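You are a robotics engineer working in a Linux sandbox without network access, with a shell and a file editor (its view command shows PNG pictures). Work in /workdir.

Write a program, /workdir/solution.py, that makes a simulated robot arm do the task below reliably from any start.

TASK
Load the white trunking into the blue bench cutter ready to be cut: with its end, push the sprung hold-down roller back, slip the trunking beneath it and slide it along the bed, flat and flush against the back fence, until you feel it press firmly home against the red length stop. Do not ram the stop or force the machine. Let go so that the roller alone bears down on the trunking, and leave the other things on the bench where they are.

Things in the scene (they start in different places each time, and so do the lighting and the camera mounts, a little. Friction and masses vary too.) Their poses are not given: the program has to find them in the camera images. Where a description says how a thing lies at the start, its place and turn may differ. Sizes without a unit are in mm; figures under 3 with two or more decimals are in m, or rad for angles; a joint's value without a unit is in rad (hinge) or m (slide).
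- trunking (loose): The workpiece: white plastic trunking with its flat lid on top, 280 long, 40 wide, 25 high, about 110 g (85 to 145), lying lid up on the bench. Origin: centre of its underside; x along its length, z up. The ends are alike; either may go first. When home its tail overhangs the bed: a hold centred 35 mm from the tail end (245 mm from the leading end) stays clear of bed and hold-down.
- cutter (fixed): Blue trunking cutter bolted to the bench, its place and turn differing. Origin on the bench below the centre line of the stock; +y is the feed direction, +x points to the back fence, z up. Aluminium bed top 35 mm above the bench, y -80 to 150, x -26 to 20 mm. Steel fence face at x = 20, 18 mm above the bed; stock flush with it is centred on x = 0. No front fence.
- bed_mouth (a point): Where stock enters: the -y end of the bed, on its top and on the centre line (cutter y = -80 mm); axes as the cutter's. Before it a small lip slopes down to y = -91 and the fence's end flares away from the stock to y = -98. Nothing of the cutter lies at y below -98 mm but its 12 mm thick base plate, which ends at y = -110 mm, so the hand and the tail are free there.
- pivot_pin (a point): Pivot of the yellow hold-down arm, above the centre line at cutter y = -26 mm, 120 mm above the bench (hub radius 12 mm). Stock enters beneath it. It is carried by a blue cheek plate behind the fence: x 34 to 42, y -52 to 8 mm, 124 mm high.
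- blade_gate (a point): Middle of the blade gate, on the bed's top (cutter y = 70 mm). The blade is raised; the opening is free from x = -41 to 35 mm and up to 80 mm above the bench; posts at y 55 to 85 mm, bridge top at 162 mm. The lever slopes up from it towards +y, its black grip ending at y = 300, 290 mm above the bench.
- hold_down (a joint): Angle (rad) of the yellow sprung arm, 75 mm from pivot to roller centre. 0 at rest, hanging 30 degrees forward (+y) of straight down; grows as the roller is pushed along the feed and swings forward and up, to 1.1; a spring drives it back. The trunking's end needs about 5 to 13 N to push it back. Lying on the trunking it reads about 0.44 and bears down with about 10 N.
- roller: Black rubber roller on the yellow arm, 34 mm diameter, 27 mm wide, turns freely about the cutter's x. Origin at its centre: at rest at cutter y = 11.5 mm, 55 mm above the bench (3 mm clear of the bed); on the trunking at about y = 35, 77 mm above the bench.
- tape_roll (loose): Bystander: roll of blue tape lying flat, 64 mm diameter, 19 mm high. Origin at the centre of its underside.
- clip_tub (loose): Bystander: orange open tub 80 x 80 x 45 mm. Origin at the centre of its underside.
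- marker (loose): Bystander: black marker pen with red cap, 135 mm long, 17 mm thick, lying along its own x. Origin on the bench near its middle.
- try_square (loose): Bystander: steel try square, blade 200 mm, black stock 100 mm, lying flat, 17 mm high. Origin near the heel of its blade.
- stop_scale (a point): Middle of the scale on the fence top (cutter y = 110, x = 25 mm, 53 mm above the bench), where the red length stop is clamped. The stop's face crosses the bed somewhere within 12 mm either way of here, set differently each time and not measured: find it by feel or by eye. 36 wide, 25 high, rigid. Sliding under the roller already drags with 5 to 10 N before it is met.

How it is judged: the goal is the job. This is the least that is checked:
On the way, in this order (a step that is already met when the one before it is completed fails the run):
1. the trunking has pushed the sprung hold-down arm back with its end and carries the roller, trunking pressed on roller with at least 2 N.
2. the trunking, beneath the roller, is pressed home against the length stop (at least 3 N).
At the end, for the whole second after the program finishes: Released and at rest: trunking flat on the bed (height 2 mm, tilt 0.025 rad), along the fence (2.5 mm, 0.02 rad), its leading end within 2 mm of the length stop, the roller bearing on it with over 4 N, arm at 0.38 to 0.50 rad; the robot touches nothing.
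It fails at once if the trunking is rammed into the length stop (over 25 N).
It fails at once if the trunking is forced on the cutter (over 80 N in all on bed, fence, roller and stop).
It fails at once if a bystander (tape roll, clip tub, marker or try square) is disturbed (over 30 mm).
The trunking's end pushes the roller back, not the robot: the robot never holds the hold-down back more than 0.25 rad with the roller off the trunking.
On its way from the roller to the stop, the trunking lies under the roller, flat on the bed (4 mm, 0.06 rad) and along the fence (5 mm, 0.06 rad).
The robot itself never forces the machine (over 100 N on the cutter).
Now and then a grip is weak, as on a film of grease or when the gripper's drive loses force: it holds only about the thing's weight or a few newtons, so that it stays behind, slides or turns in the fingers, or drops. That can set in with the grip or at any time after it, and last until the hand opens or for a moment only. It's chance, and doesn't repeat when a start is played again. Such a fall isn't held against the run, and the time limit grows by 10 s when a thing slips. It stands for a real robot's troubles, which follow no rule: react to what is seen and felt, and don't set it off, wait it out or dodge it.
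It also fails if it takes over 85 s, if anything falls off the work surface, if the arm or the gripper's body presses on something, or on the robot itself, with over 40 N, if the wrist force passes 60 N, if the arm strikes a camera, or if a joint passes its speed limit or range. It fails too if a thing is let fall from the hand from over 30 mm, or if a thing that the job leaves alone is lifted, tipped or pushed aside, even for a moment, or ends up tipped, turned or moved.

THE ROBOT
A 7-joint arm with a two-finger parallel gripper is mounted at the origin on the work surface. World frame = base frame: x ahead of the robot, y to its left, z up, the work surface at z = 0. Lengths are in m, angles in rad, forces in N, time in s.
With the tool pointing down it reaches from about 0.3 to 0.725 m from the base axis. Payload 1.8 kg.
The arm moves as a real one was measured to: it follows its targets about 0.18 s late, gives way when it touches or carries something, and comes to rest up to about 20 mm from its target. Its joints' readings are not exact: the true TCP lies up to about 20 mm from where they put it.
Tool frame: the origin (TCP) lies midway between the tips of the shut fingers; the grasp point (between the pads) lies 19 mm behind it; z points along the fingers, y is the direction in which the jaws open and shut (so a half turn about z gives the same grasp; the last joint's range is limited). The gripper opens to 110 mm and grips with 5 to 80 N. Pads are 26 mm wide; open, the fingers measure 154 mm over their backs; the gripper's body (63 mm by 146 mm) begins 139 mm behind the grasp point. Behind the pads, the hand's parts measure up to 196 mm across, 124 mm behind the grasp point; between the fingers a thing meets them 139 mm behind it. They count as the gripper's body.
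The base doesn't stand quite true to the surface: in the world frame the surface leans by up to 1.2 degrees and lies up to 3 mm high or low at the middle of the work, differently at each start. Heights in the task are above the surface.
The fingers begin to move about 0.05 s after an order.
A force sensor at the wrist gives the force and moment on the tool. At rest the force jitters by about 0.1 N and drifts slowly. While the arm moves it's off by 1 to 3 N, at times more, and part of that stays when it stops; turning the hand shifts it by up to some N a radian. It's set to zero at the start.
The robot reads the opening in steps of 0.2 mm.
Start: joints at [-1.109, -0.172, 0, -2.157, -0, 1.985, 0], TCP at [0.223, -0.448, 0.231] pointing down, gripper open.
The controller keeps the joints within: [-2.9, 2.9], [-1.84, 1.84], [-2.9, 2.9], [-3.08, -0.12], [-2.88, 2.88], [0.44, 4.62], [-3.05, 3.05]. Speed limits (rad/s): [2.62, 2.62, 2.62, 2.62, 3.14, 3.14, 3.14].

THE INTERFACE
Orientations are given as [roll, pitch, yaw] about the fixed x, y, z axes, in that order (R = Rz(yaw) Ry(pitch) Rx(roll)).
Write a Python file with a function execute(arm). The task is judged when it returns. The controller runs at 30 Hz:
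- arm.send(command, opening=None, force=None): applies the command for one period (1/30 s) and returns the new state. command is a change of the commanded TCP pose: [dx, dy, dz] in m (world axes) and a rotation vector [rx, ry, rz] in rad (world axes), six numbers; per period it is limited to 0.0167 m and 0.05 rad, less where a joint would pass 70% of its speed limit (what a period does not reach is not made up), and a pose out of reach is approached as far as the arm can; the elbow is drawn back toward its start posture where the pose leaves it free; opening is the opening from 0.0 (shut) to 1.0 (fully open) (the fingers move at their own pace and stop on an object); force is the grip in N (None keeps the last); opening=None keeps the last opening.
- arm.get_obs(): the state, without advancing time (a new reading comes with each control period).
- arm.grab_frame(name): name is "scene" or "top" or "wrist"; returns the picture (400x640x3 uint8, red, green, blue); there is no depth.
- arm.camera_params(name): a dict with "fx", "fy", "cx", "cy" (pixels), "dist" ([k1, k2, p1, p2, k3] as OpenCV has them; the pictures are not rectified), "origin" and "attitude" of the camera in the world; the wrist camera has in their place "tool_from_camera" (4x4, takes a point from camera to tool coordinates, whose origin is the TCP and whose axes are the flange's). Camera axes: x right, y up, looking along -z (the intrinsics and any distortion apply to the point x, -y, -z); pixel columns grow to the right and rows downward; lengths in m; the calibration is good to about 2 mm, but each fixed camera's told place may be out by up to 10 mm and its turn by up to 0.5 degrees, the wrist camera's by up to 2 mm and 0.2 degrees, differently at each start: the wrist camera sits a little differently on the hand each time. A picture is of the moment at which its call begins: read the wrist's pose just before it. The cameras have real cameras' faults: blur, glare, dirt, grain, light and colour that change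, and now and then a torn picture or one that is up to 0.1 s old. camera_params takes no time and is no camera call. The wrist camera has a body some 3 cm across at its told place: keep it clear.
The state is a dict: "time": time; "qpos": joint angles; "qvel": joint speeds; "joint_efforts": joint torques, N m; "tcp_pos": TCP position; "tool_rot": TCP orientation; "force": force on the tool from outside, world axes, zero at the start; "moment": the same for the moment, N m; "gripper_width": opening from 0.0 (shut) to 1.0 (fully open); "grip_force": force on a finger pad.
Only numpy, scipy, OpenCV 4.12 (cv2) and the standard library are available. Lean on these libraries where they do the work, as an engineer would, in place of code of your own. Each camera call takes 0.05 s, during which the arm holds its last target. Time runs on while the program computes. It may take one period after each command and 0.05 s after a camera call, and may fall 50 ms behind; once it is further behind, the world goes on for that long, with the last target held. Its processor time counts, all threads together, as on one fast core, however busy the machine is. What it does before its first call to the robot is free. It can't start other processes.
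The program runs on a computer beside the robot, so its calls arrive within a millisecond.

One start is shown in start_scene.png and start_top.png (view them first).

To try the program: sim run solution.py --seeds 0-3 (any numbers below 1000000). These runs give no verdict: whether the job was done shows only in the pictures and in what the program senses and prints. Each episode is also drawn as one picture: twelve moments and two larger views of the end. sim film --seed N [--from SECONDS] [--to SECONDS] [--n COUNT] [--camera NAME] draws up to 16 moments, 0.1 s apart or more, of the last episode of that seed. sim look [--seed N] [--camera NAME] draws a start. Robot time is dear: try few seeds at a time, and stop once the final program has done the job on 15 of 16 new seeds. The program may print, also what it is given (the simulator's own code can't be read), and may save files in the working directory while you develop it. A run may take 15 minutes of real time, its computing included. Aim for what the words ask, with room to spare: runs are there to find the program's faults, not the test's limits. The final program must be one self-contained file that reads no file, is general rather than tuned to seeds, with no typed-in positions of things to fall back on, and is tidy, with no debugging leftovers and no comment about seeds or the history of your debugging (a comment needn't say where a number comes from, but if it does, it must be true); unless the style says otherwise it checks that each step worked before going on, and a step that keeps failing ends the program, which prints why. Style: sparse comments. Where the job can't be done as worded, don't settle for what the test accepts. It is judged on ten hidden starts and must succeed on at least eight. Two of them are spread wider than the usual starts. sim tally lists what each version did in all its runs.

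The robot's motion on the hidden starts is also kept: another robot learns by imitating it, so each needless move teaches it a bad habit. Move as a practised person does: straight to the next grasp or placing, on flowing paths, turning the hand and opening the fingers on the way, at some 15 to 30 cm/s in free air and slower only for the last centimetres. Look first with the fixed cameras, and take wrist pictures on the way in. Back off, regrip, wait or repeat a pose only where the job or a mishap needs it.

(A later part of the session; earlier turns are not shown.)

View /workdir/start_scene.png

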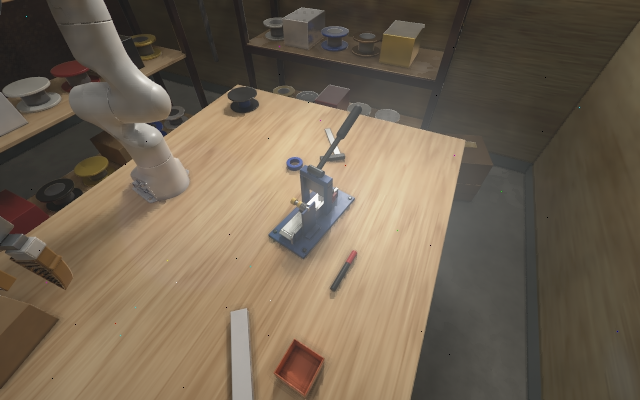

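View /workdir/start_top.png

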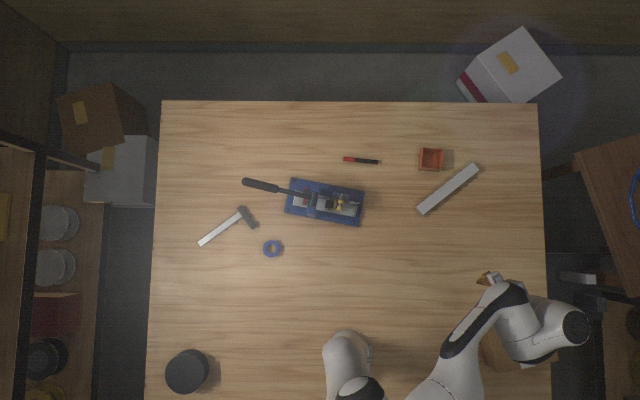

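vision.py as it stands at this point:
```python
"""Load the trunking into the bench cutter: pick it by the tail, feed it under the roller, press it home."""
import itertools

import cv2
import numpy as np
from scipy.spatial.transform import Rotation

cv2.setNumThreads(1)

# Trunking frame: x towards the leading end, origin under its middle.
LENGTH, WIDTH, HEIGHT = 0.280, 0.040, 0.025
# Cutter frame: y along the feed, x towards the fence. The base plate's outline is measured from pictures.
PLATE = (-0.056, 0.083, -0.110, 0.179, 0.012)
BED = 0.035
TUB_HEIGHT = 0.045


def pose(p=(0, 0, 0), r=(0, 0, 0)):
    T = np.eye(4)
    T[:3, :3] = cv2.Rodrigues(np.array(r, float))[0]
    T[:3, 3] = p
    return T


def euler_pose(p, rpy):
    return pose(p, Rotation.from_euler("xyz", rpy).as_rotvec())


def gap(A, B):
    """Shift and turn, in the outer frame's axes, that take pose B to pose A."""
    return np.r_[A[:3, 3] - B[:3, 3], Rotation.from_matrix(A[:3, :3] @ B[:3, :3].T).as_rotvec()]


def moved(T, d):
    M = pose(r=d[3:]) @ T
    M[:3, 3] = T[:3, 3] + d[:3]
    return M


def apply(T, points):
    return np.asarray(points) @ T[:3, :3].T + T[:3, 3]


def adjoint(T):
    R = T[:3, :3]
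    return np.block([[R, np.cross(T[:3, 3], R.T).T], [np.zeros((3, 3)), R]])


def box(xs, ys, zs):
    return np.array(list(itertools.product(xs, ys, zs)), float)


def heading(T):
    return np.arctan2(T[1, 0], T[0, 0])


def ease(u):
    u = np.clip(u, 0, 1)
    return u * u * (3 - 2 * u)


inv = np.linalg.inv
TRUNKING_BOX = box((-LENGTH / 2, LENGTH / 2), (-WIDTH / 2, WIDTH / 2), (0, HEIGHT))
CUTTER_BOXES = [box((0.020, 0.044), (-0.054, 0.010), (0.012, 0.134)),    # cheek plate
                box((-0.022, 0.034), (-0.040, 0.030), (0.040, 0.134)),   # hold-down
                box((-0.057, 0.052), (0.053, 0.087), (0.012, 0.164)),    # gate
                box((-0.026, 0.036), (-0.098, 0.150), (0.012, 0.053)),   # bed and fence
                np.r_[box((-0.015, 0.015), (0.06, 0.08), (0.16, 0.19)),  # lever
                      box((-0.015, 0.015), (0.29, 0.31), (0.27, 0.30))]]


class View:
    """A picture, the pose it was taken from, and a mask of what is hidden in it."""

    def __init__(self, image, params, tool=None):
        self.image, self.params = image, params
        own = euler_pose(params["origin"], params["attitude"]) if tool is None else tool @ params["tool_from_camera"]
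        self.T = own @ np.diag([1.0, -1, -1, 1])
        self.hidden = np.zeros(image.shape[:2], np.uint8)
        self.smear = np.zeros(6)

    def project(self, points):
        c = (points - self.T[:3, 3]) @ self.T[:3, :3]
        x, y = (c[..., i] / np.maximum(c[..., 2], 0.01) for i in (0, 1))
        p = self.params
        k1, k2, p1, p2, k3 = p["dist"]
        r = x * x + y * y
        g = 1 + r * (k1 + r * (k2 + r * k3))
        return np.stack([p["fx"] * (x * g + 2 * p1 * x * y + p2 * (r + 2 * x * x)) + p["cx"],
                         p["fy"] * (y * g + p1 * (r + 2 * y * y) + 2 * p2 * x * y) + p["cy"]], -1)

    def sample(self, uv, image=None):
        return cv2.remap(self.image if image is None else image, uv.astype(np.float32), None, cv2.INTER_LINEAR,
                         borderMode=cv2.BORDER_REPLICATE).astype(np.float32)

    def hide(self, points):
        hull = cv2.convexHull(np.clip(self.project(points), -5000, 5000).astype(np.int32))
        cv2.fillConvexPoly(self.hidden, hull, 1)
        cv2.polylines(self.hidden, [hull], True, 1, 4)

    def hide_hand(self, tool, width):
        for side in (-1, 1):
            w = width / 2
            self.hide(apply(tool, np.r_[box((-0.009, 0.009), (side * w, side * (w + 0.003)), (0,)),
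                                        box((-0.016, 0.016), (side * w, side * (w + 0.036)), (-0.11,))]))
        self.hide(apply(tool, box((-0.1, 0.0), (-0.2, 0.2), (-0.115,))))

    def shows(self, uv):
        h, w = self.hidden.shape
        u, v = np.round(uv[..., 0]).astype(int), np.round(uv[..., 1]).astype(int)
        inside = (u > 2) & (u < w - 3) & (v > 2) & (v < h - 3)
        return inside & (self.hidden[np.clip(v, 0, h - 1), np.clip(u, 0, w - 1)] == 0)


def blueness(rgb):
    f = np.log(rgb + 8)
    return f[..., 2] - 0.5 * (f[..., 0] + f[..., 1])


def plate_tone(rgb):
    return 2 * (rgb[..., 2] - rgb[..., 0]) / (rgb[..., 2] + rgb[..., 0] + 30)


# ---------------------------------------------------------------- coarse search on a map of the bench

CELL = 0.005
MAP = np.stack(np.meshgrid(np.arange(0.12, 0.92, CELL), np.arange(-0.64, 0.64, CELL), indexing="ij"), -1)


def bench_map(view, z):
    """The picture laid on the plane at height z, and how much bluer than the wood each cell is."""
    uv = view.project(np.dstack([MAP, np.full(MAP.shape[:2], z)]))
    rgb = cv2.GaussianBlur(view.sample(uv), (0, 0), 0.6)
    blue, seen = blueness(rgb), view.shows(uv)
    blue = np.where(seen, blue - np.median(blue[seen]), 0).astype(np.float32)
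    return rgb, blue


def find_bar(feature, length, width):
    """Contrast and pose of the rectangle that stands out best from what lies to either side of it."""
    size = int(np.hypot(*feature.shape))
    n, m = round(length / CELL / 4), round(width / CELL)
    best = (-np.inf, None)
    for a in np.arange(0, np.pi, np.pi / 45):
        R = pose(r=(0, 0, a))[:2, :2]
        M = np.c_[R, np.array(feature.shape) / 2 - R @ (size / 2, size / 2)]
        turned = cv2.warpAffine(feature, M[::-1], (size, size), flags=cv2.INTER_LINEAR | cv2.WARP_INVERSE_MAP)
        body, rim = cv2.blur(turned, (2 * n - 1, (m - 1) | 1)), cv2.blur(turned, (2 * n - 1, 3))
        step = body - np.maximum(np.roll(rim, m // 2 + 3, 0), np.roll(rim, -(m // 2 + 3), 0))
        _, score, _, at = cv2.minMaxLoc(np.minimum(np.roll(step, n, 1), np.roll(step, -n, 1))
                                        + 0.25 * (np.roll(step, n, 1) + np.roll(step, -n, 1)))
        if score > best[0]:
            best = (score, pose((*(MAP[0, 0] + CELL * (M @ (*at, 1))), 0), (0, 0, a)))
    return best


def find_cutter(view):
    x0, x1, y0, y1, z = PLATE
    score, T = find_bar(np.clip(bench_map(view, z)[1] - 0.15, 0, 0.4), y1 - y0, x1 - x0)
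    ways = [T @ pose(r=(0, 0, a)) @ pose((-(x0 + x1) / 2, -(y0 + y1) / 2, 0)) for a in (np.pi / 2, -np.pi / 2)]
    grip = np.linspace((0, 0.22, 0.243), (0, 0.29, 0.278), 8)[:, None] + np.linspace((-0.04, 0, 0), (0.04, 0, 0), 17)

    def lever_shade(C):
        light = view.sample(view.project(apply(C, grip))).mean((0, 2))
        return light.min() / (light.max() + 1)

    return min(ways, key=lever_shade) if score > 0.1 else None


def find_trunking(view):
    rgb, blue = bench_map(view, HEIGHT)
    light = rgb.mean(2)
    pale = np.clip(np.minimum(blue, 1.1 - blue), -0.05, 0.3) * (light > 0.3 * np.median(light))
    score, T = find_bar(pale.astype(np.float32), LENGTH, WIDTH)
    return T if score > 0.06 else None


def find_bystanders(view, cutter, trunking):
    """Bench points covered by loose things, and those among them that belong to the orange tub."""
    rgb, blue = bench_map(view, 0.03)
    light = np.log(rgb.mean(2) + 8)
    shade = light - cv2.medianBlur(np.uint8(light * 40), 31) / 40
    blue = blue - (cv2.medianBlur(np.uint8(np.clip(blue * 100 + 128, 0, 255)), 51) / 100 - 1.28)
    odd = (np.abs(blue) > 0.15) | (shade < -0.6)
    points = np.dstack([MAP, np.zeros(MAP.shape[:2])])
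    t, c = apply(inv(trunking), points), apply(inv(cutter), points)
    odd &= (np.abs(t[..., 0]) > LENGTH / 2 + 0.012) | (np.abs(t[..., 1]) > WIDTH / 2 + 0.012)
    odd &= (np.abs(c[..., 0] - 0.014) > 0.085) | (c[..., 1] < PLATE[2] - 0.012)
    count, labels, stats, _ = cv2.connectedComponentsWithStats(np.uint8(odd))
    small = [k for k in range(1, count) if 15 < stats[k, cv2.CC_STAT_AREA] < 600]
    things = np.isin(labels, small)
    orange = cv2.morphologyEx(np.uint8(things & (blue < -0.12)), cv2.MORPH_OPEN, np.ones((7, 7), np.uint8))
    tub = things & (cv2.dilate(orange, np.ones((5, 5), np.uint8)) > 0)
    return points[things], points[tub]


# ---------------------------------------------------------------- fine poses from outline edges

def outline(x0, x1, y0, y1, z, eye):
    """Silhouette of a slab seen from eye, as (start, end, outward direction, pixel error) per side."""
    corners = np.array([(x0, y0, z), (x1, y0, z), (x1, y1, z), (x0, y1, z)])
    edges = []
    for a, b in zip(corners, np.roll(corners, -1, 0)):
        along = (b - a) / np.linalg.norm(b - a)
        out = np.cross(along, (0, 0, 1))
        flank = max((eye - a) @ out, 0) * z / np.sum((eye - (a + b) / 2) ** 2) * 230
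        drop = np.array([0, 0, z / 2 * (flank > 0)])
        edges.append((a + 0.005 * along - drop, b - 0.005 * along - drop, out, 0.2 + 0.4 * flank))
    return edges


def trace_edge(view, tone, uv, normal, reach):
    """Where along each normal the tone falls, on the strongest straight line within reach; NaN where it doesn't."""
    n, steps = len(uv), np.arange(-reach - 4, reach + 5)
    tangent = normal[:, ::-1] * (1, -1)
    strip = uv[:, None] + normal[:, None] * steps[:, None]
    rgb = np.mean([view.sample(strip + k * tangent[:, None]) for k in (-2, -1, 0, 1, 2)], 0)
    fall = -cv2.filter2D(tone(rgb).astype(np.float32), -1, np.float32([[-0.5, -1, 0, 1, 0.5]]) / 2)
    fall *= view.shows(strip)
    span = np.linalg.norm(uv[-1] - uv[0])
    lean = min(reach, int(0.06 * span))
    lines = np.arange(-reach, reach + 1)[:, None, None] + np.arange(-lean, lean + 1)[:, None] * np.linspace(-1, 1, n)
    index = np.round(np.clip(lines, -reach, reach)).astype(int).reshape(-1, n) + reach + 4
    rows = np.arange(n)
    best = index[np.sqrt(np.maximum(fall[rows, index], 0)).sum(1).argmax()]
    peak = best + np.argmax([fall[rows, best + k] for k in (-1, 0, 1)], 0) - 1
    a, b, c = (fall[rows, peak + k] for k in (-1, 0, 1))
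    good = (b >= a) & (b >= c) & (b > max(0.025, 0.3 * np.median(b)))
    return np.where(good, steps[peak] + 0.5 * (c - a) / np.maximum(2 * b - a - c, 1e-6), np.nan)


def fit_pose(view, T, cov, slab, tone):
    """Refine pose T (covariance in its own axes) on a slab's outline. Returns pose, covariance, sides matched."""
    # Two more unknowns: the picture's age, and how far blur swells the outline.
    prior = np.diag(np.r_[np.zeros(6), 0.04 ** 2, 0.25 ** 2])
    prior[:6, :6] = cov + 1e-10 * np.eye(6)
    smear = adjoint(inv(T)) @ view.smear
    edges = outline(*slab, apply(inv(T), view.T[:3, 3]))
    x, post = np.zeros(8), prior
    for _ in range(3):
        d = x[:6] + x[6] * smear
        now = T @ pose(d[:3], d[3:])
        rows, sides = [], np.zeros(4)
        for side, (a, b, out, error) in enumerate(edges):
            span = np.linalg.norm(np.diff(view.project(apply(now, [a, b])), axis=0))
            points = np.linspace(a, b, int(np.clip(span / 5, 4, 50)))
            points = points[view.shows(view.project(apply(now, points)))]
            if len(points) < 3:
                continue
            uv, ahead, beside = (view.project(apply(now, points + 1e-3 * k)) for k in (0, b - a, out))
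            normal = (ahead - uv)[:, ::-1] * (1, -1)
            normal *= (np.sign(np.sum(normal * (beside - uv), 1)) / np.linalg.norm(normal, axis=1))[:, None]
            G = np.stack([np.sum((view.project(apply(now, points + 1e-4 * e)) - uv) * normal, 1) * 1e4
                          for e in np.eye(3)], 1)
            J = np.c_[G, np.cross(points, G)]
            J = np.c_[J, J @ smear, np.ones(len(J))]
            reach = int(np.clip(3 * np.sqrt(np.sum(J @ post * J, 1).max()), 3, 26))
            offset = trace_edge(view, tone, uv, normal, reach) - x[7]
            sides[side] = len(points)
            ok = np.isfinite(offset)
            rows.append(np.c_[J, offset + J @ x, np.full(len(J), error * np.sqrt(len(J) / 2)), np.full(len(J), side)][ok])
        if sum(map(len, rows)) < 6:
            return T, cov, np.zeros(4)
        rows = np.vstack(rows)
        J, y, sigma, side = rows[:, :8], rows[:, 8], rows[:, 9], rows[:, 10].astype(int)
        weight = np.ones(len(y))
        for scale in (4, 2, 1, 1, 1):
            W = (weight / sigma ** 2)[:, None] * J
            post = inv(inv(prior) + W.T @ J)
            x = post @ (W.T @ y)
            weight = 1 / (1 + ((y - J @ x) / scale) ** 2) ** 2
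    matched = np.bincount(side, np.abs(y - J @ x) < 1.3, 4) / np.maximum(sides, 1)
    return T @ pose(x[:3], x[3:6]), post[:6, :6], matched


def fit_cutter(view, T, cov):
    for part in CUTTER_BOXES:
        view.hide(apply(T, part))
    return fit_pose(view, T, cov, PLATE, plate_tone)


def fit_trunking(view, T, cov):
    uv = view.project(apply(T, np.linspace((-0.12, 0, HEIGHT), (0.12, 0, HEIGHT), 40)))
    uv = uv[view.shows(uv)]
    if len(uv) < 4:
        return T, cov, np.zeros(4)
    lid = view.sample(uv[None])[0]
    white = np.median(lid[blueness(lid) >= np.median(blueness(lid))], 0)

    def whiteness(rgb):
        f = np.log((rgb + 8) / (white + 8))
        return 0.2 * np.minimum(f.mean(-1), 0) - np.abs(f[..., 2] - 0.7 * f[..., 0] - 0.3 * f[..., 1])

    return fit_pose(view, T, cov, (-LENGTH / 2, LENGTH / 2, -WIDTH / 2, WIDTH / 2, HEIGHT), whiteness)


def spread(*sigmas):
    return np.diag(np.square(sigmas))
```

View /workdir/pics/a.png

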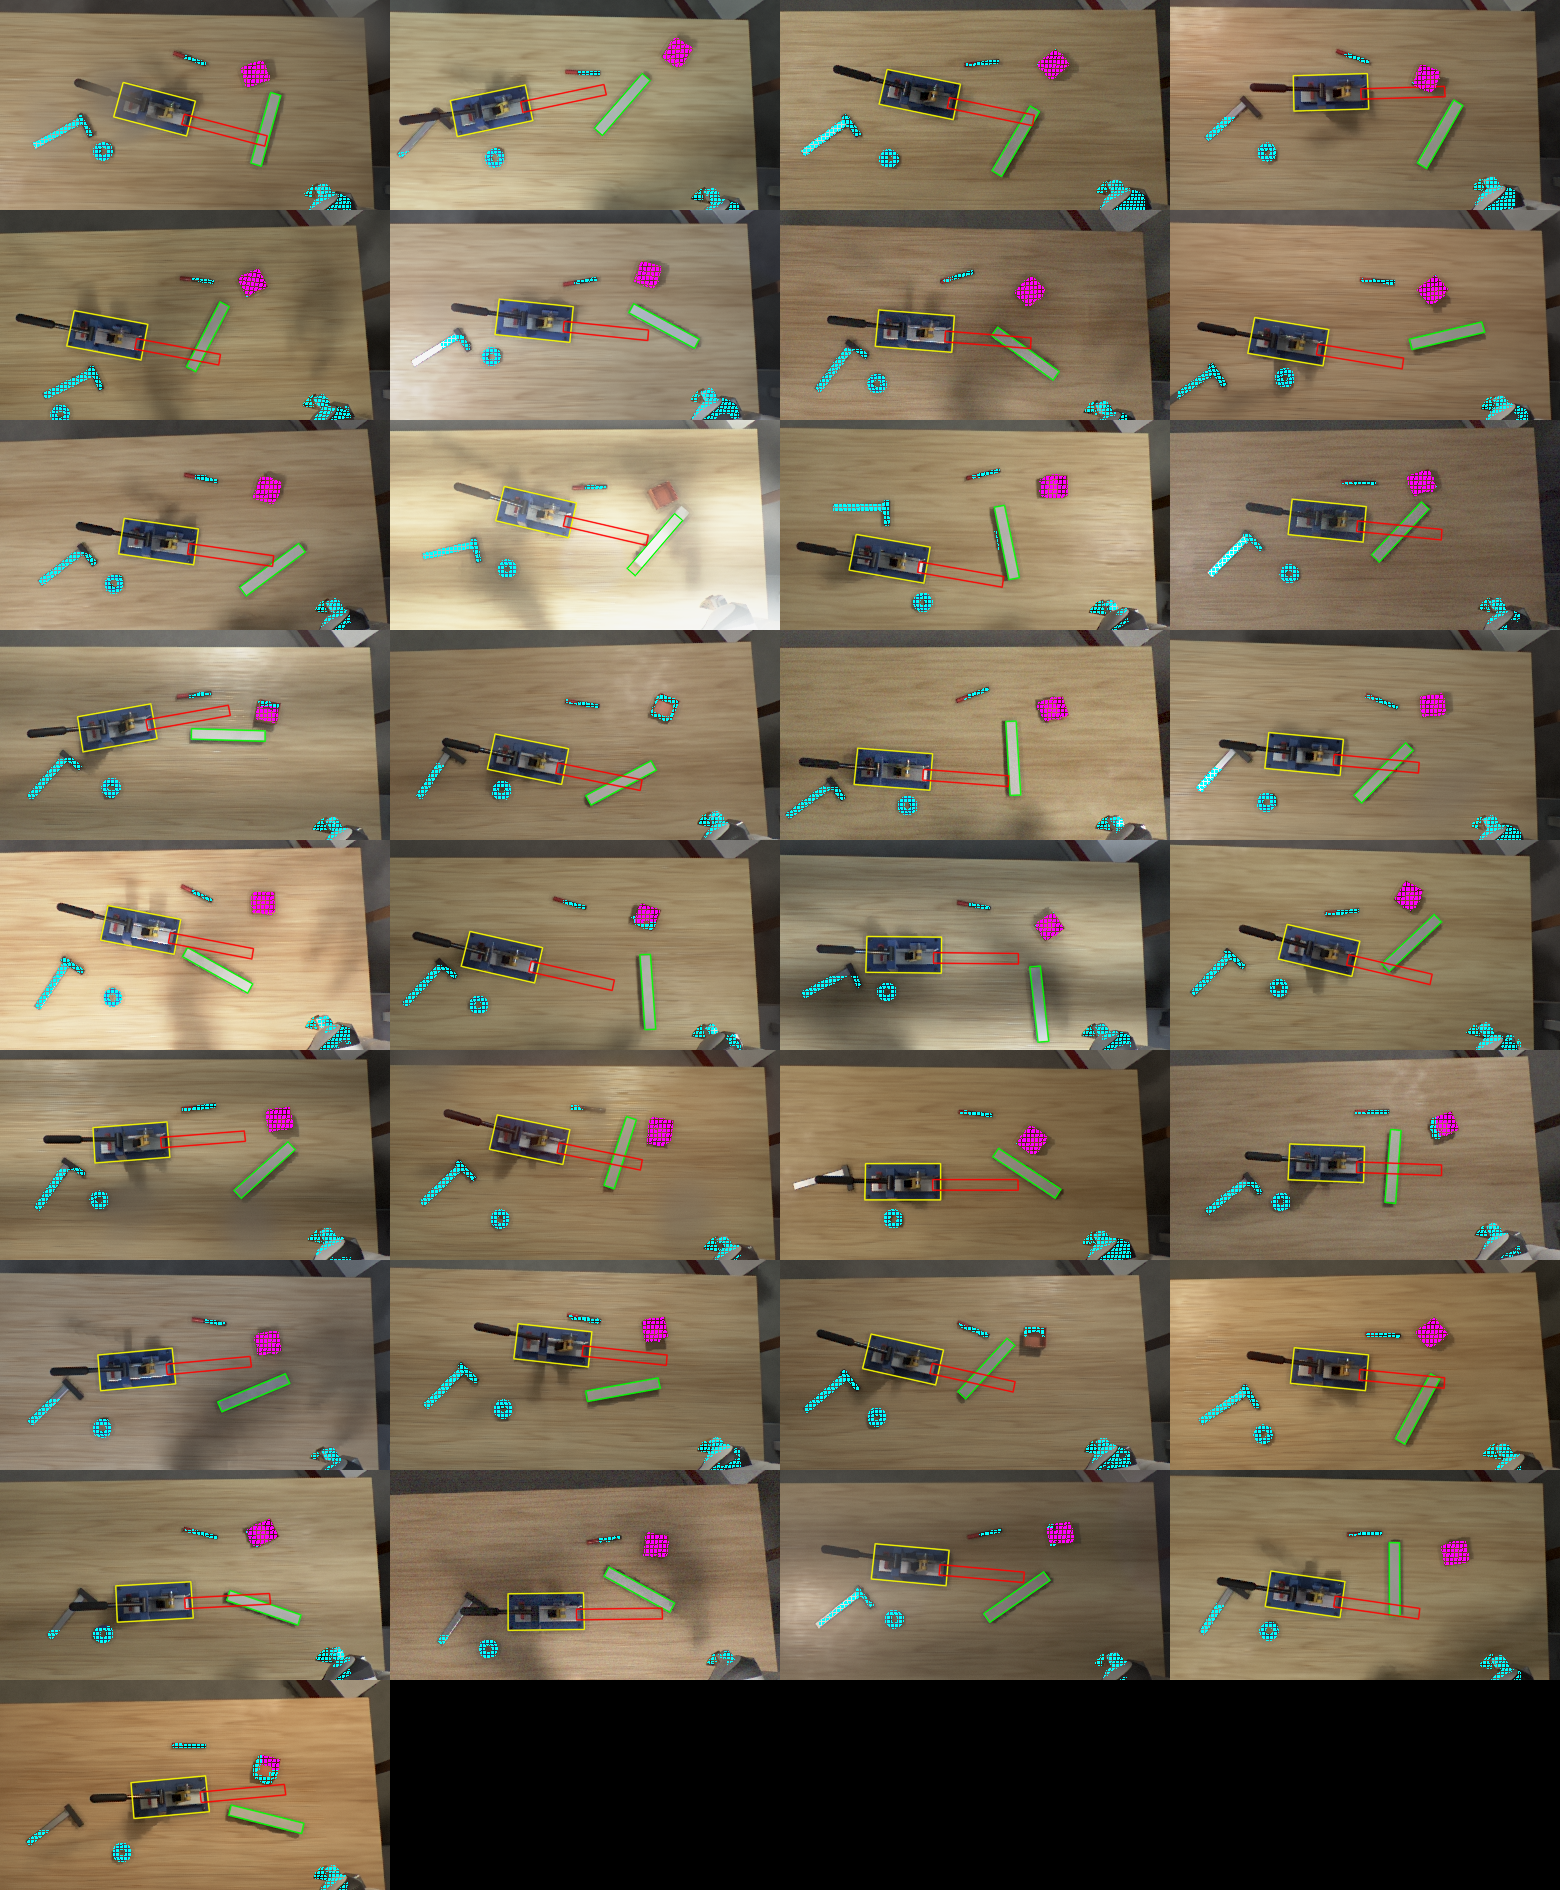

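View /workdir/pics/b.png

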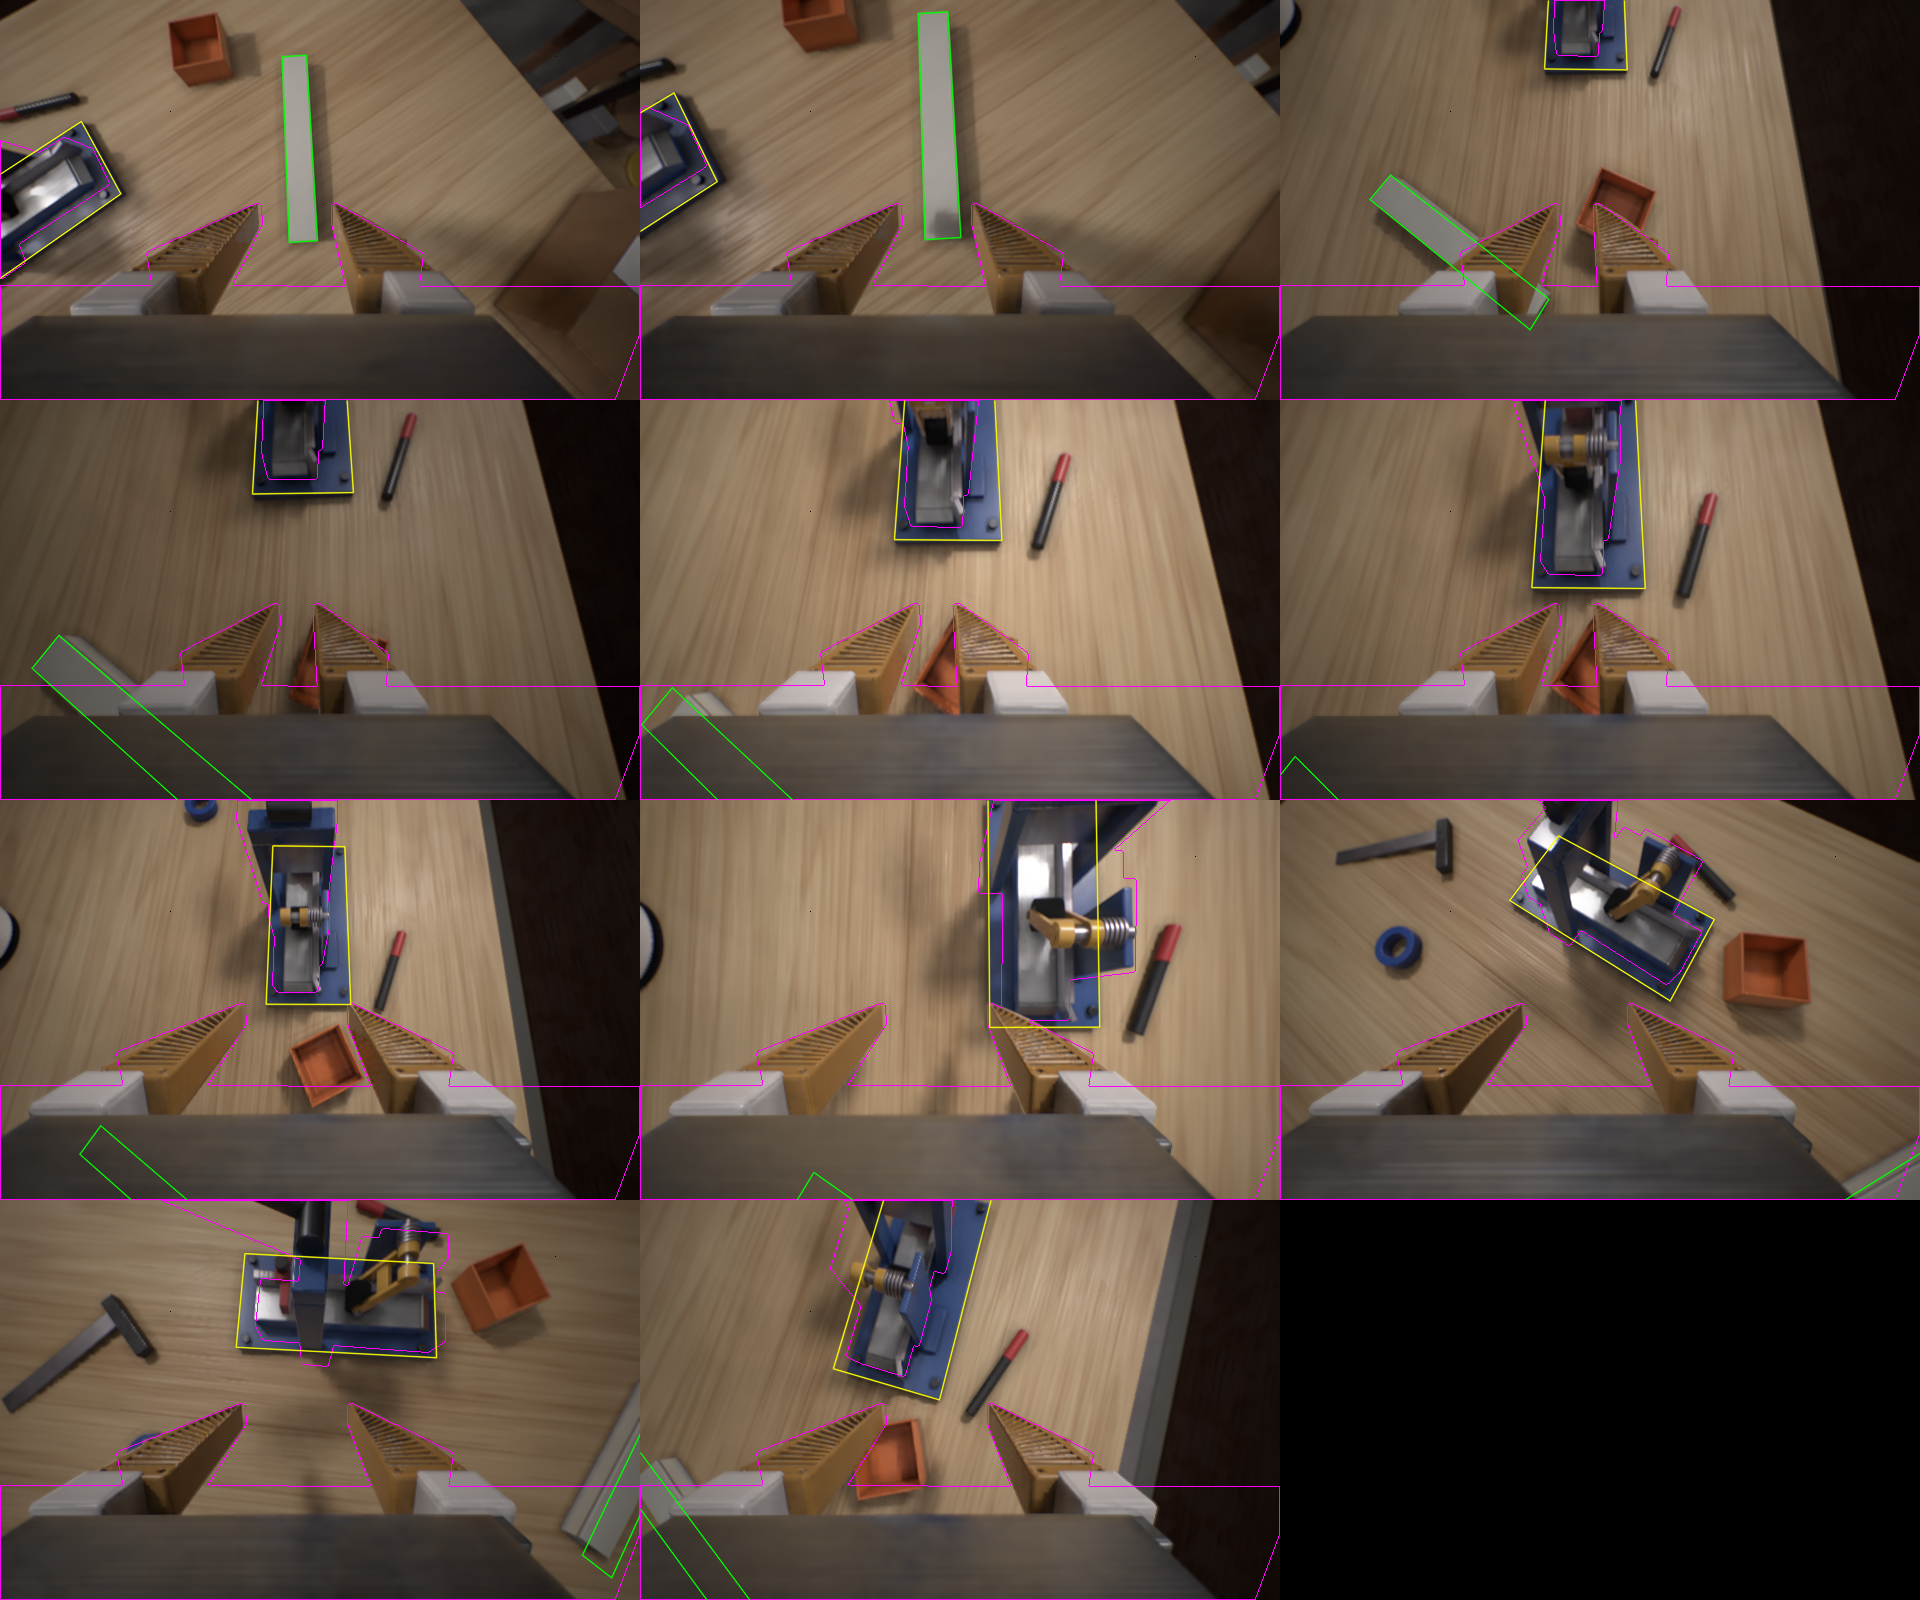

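```bash
cd /workdir; python3 - <<'E'
s=open('vision.py').read()
a=s.index('def find_bystanders'); b=s.index('# ---------------------------------------------------------------- fine')
s=s[:a]+'''def find_bystanders(view, cutter, trunking):
    """Bench points covered by loose things, and those covered by the orange tub."""
    rgb, blue = bench_map(view, 0.035)
    points = np.dstack([MAP, np.zeros(MAP.shape[:2])])

    def against_wood(f):
        return f + 1.28 - cv2.medianBlur(np.uint8(np.clip(f * 100 + 128, 0, 255)), 41) / 100

    red = against_wood(np.log((rgb[..., 0] + 8) / (rgb[..., 1] + 8)))
    t, c = apply(inv(trunking), points), apply(inv(cutter), points)
    free = (np.abs(t[..., 0]) > LENGTH / 2 + 0.012) | (np.abs(t[..., 1]) > WIDTH / 2 + 0.012)
    free &= (np.abs(c[..., 0] - 0.014) > 0.085) | (c[..., 1] < PLATE[2] - 0.012)
    _, level, _, (j, i) = cv2.minMaxLoc(cv2.blur(red * free, (13, 13)))
    tub = np.uint8((red > 0.4 * level) & (np.linalg.norm(MAP - MAP[i, j], axis=2) < 0.075))
    tub = cv2.morphologyEx(tub, cv2.MORPH_CLOSE, np.ones((5, 5), np.uint8)) > 0
    odd = free & ((np.abs(against_wood(blue)) > 0.15) | (red > 0.25))
    count, labels, stats, _ = cv2.connectedComponentsWithStats(np.uint8(odd))
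    small = [k for k in range(1, count) if 8 < stats[k, cv2.CC_STAT_AREA] < 300]
    return points[np.isin(labels, small) | tub], points[tub]


'''+s[b:]
a=s.index('def outline'); b=s.index('def trace_edge')
s=s[:a]+'''def outline(x0, x1, y0, y1, z, eye):
    """Top edges of a slab as (start, end, outward direction, pixels of flank that show below the edge)."""
    corners = np.array([(x0, y0, z), (x1, y0, z), (x1, y1, z), (x0, y1, z)])
    edges = []
    for a, b in zip(corners, np.roll(corners, -1, 0)):
        along = (b - a) / np.linalg.norm(b - a)
        out = np.cross(along, (0, 0, 1))
        flank = max((eye - a) @ out, 0) * z / np.sum((eye - (a + b) / 2) ** 2)
        edges.append((a + 0.005 * along, b - 0.005 * along, out, flank))
    return edges


'''+s[b:]
s=s.replace("pixels of flank that show below the edge","angle that the flank below the edge subtends")
a=s.index('def fit_pose'); b=s.index('def fit_cutter')
s=s[:a]+'''def fit_pose(view, T, cov, slab, tone, rim_tone=None):
    """Refine pose T (covariance in its own axes) on a slab's outline. Returns pose, covariance, sides matched.

    The tone falls from the slab to what lies behind it; rim_tone, if given, from its top to a flank in view.
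    """
    edges, biases = [], []
    for a, b, out, flank in outline(*slab, apply(inv(T), view.T[:3, 3])):
        flank *= view.params["fx"]
        rim = rim_tone is not None and flank > 2.5
        drop = (0, 0, 0.75 * slab[4] if flank and not rim else 0)
        edges.append((a - drop, b - drop, out, rim_tone if rim else tone))
        biases.append(0.5 if rim else 0.12 + 0.3 * flank)
    # Further unknowns: the picture's age, how far blur swells the outline, and a bias for each side.
    prior = spread(*[0] * 6, 0.04, 0.25, *biases)
    prior[:6, :6] = cov + 1e-10 * np.eye(6)
    smear = adjoint(inv(T)) @ view.smear
    x, post = np.zeros(12), prior
    for _ in range(2):
        d = x[:6] + x[6] * smear
        now = T @ pose(d[:3], d[3:])
        rows, tried = [], np.zeros(4)
        for side, (a, b, out, feature) in enumerate(edges):
            span = np.linalg.norm(np.diff(view.project(apply(now, [a, b])), axis=0))
            points = np.linspace(a, b, int(np.clip(span / 5, 4, 50)))
            nudges = np.r_[[(0, 0, 0), b - a, out], np.eye(3)] * 1e-4
            uv = view.project(apply(now, points + nudges[:, None]))
            seen = view.shows(uv[0])
            if seen.sum() < 3:
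                continue
            points, slopes, uv = points[seen], (uv[1:, seen] - uv[0, seen]) * 1e4, uv[0, seen]
            normal = slopes[0][:, ::-1] * (1, -1)
            normal *= (np.sign(np.sum(normal * slopes[1], 1)) / np.linalg.norm(normal, axis=1))[:, None]
            G = np.sum(slopes[2:] * normal, 2).T
            J = np.c_[G, np.cross(points, G)]
            J = np.c_[J, J @ smear, np.tile(np.r_[1, np.eye(4)[side]], (len(J), 1))]
            reach = int(np.clip(3 * np.sqrt(np.sum(J @ post * J, 1).max()), 3, 26))
            offset = trace_edge(view, feature, uv, normal, reach) + J[:, :7] @ x[:7]
            tried[side] = len(J)
            rows.append(np.c_[J, offset][np.isfinite(offset)])
        if sum(map(len, rows)) < 4:
            return T, cov, np.zeros(4)
        J, y = np.hsplit(np.vstack(rows), [12])
        y, weight = y[:, 0], np.ones(len(y))
        for scale in (4, 2, 1, 1, 1):
            W = weight[:, None] / 0.45 ** 2 * J
            post = inv(inv(prior) + W.T @ J)
            x = post @ (W.T @ y)
            weight = 1 / (1 + ((y - J @ x) / scale) ** 2) ** 2
    matched = (np.abs(y - J @ x) < 1.3) @ J[:, 8:] / np.maximum(tried, 1)
    return T @ pose(x[:3], x[3:6]), post[:6, :6], matched


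'''+s[b:]
s=s.replace("PLATE, plate_tone)","PLATE, plate_tone, lambda rgb: np.log(rgb[..., 2] + 8))")
open('vision.py','w').write(s)
E
python3 t3.py | cut -c1-190
```

```text
0 [0.55 0.05 0.  ] -0.25 [ 0.49 -0.34  0.  ] 2.85 [1. 1. 1. 1.] [0.   0.92 1.   1.  ] 319 [ 0.24 -0.3 ]  [0.42 0.05 0.03]
1 [ 0.55  0.24 -0.  ] 0.23 [ 0.59 -0.21 -0.  ] 2.43 [1. 1. 1. 1.] [1. 1. 1. 1.] 333 [ 0.08 -0.7 ] -0.671 [0.38 0.04 0.02]
2 [0.6  0.14 0.  ] -0.21 [ 0.44 -0.19  0.  ] 2.59 [1. 1. 1. 1.] [1. 1. 1. 1.] 311 [ 0.22 -0.44]  [0.43 0.05 0.02]
3 [0.6  0.01 0.  ] 0.04 [ 0.45 -0.37  0.  ] 2.61 [1. 1. 1. 1.] [1. 1. 1. 1.] 317 [ 0.05 -0.33] -0.281 [0.4  0.05 0.03]
4 [ 0.5   0.23 -0.  ] -0.22 [ 0.51 -0.13 -0.  ] 2.62 [1. 1. 1. 1.] [1. 1. 1. 1.] 298 [ 0.31 -0.48]  [0.41 0.04 0.02]
5 [0.54 0.08 0.  ] -0.11 [ 0.53 -0.38  0.  ] 1.06 [1. 1. 1. 1.] [1. 1. 1. 1.] 318 [ 0.23 -0.38]  [0.37 0.06 0.03]
6 [0.52 0.11 0.  ] -0.06 [ 0.46 -0.27  0.  ] 0.96 [1. 1. 1. 1.] [1. 1. 1. 1.] 318 [ 0.2  -0.39]  [0.27 0.04 0.02]
7 [0.47 0.2  0.  ] -0.13 [ 0.52 -0.36  0.  ] 1.83 [1. 1. 1. 1.] [1. 1. 1. 1.] 309 [ 0.29 -0.48]  [0.33 0.05 0.02]
10 [ 0.5   0.03 -0.  ] -0.14 [ 0.42 -0.36  0.  ] 2.2 [1. 1. 1. 1.] [1. 1. 1. 1.] 332 [ 0.27 -0.35]  [0.3  0.04 0.02]
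11 [ 0.61  0.09 -0.  ] -0.22 [ 0.51 -0.34  0.  ] 2.42 [0.85 0.   0.86 0.  ] [1. 1. 1. 1.] 317 [ 0.18 -0.42]  [0.33 0.05 0.02]
12 [0.43 0.22 0.  ] -0.17 [ 0.52 -0.19  0.  ] 0.19 [1. 1. 1. 1.] [1. 1. 1. 1.] 328 [ 0.39 -0.54]  [0.32 0.05 0.02]
13 [0.59 0.04 0.  ] -0.1 [ 0.56 -0.21  0.  ] 2.39 [1. 1. 1. 1.] [1. 1. 1. 1.] 326 [ 0.19 -0.31]  [0.37 0.05 0.02]
14 [0.61 0.19 0.  ] 0.18 [ 0.59 -0.2   0.  ] 1.56 [1. 1. 1. 1.] [1. 1. 1. 1.] 319 [-0.03 -0.54] -0.493 [0.32 0.05 0.02]
15 [ 0.47  0.11 -0.  ] -0.19 [ 0.4  -0.21  0.  ] 2.06 [1. 1. 1. 1.] [1. 1. 1. 1.] 330 [ 0.31 -0.44]  [0.32 0.05 0.02]
16 [0.44 0.21 0.  ] -0.07 [ 0.5  -0.22  0.  ] 0.04 [1. 1. 1. 1.] [1. 1. 1. 1.] 322 [ 0.29 -0.56]  [0.33 0.06 0.02]
17 [ 0.49  0.13 -0.  ] -0.09 [ 0.44 -0.14 -0.  ] 2.36 [1. 1. 1. 1.] [1. 1. 1. 1.] 306 [ 0.24 -0.44]  [0.29 0.05 0.02]
18 [0.62 0.11 0.  ] -0.19 [ 0.49 -0.16 -0.  ] 1.06 [1. 1. 1. 1.] [1. 1. 1. 1.] 319 [ 0.2  -0.41]  [0.35 0.05 0.02]
19 [0.52 0.22 0.  ] -0.21 [ 0.41 -0.31 -0.  ] 0.05 [1. 1. 1. 1.] [1. 1. 1. 1.] 308 [ 0.28 -0.47]  [0.32 0.05 0.02]
20 [ 0.53  0.17 -0.  ] -0.0 [ 0.36 -0.31 -0.  ] 0.08 [1. 1. 1. 1.] [1. 1. 1. 1.] 292 [ 0.12 -0.52]  [0.3  0.05 0.03]
21 [ 0.54  0.07 -0.  ] -0.23 [ 0.59 -0.25 -0.  ] 2.33 [1. 1. 1. 1.] [1. 1. 1. 1.] 304 [ 0.3  -0.25]  [0.2  0.03 0.02]
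22 [0.62 0.14 0.  ] 0.08 [ 0.53 -0.34 -0.  ] 2.3 [1. 1. 1. 1.] [1. 1. 1. 1.] 320 [ 0.06 -0.54] -0.493 [0.23 0.03 0.02]
23 [0.62 0.11 0.  ] -0.2 [ 0.6  -0.21  0.  ] 2.82 [1. 1. 1. 1.] [1. 1. 1. 1.] 350 [ 0.14 -0.45]  [0.23 0.04 0.02]
24 [0.47 0.17 0.  ] 0.01 [ 0.52 -0.27 -0.  ] 0.99 [1. 1. 1. 1.] [1. 1. 1. 1.] 303 [ 0.17 -0.46]  [0.25 0.04 0.02]
25 [ 0.54  0.04 -0.  ] -0.03 [ 0.54 -0.18  0.  ] 3.05 [1. 1. 1. 1.] [1. 1. 1. 1.] 311 [ 0.18 -0.41]  [0.27 0.04 0.02]
26 [0.56 0.12 0.  ] 0.1 [ 0.48 -0.29  0.  ] 1.97 [1. 1. 1. 1.] [1. 1. 1. 1.] 320 [ 0.06 -0.48] -0.431 [0.24 0.05 0.02]
27 [ 0.65  0.02 -0.  ] -0.1 [ 0.49 -0.21 -0.  ] 1.76 [1. 1. 1. 1.] [1. 1. 1. 1.] 299 [ 0.11 -0.35]  [0.27 0.04 0.02]
28 [ 0.59  0.17 -0.  ] -0.21 [ 0.57 -0.12 -0.  ] 2.4 [1. 1. 1. 1.] [1. 1. 1. 1.] 307 [ 0.21 -0.44]  [0.21 0.03 0.02]
29 [0.55 0.03 0.  ] -0.09 [ 0.42 -0.27  0.  ] 2.63 [1. 1. 1. 1.] [1. 1. 1. 1.] 316 [ 0.19 -0.34]  [0.22 0.03 0.02]
30 [0.47 0.05 0.  ] 0.06 [ 0.46 -0.33  0.  ] 1.24 [1. 1. 1. 1.] [1. 1. 1. 1.] 310 [ 0.26 -0.4 ]  [0.19 0.03 0.02]
31 [0.43 0.04 0.  ] 0.02 [ 0.53 -0.28  0.  ] 1.07 [1. 1. 1. 1.] [1. 1. 1. 1.] 309 [ 0.26 -0.39]  [0.23 0.04 0.02]
32 [0.61 0.14 0.  ] -0.08 [ 0.5  -0.23  0.  ] 2.18 [1. 1. 1. 1.] [1. 1. 1. 1.] 337 [ 0.18 -0.53]  [0.19 0.03 0.02]
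33 [0.49 0.12 0.  ] -0.14 [ 0.57 -0.18  0.  ] -0.01 [1. 1. 1. 1.] [1. 1. 1. 1.] 334 [ 0.25 -0.51]  [0.23 0.03 0.02]
34 [ 0.53 -0.01 -0.  ] 0.1 [ 0.46 -0.34  0.  ] 1.33 [1. 1. 1. 1.] [1. 1. 1. 1.] 323 [ 0.09 -0.34] -0.329 [0.23 0.03 0.02]
t1 [  8.9   -0.9    7.45 -13.1  -15.92  21.53] [1. 1. 1. 1.] [  2.59   5.26   0.15  -2.31 -14.43  33.07] [1. 1. 0. 1.] [ 4.26  2.82  5.09 12.26 14.48  8.19] 0.046
t2 [  9.16   0.71   5.79 -14.77 -26.68  20.4 ] [1. 1. 1. 1.] [ -0.16   1.65   2.18 -13.64  -9.53  30.27] [1.   0.83 0.   1.  ] [ 5.05  2.91  4.93 12.35 13.76 10.14] 0.035
c1 [ 12.62 -10.37  -1.49 -15.41 -24.83  -0.72] [0.95 1.   0.92 0.  ] [  4.56  -8.44 -14.32 -25.01 -36.71   3.74] [1. 1. 0. 1.] [ 0.3   2.6   2.3  14.98  7.59  4.02] 0.027
c2 [ 11.83  -8.77  -3.89   0.34 -13.52  -5.62] [1. 1. 1. 0.] [  3.73  -7.64 -11.65 -34.94 -36.4    8.37] [1. 1. 0. 1.] [0.21 1.73 1.57 9.26 6.21 2.65] 0.027
c3 [0. 0. 0. 0. 0. 0.] [0. 0. 0. 0.] [  5.43  -6.85  -8.59 -37.05 -31.8    8.38] [1. 1. 0. 1.] [0.17 1.23 1.45 6.47 7.47 1.66] 0.015
c4 [0. 0. 0. 0. 0. 0.] [0. 0. 0. 0.] [  6.73  -6.04  -5.5  -27.18 -37.04   9.09] [1. 1. 0. 1.] [ 0.17  0.88  1.4   6.71 11.66  1.56] 0.02
c5 [0. 0. 0. 0. 0. 0.] [0. 0. 0. 0.] [  9.04  -7.24  -4.04 -15.32 -11.21   6.8 ] [1. 1. 0. 1.] [ 0.21  1.13  2.49 11.64 19.46  2.23] 0.018
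c6 [0. 0. 0. 0. 0. 0.] [0. 0. 0. 0.] [  9.11  -1.75   4.56 -16.48  -9.02  16.08] [1. 1. 0. 1.] [ 1.13  0.39  3.25 16.83 23.23  3.09] 0.018
c7 [0. 0. 0. 0. 0. 0.] [0. 0. 0. 0.] [  7.49  -1.59   4.24 -31.54 -14.49  10.48] [1. 1. 1. 1.] [ 1.41  0.36  1.6  11.74 15.76  4.01] 0.028
c8 [0. 0. 0. 0. 0. 0.] [0. 0. 0. 0.] [ 15.27  10.    12.45   8.64 -15.95  27.45] [0. 1. 1. 1.] [ 2.12  1.18  3.38  8.63 13.02  3.22] 0.026
c9 [0. 0. 0. 0. 0. 0.] [0. 0. 0. 0.] [11.66 -6.97 33.69 -9.8   8.81  5.42] [0.9  0.97 0.   0.15] [ 0.57  0.47  2.73 24.17 24.53  1.39] 0.022
```

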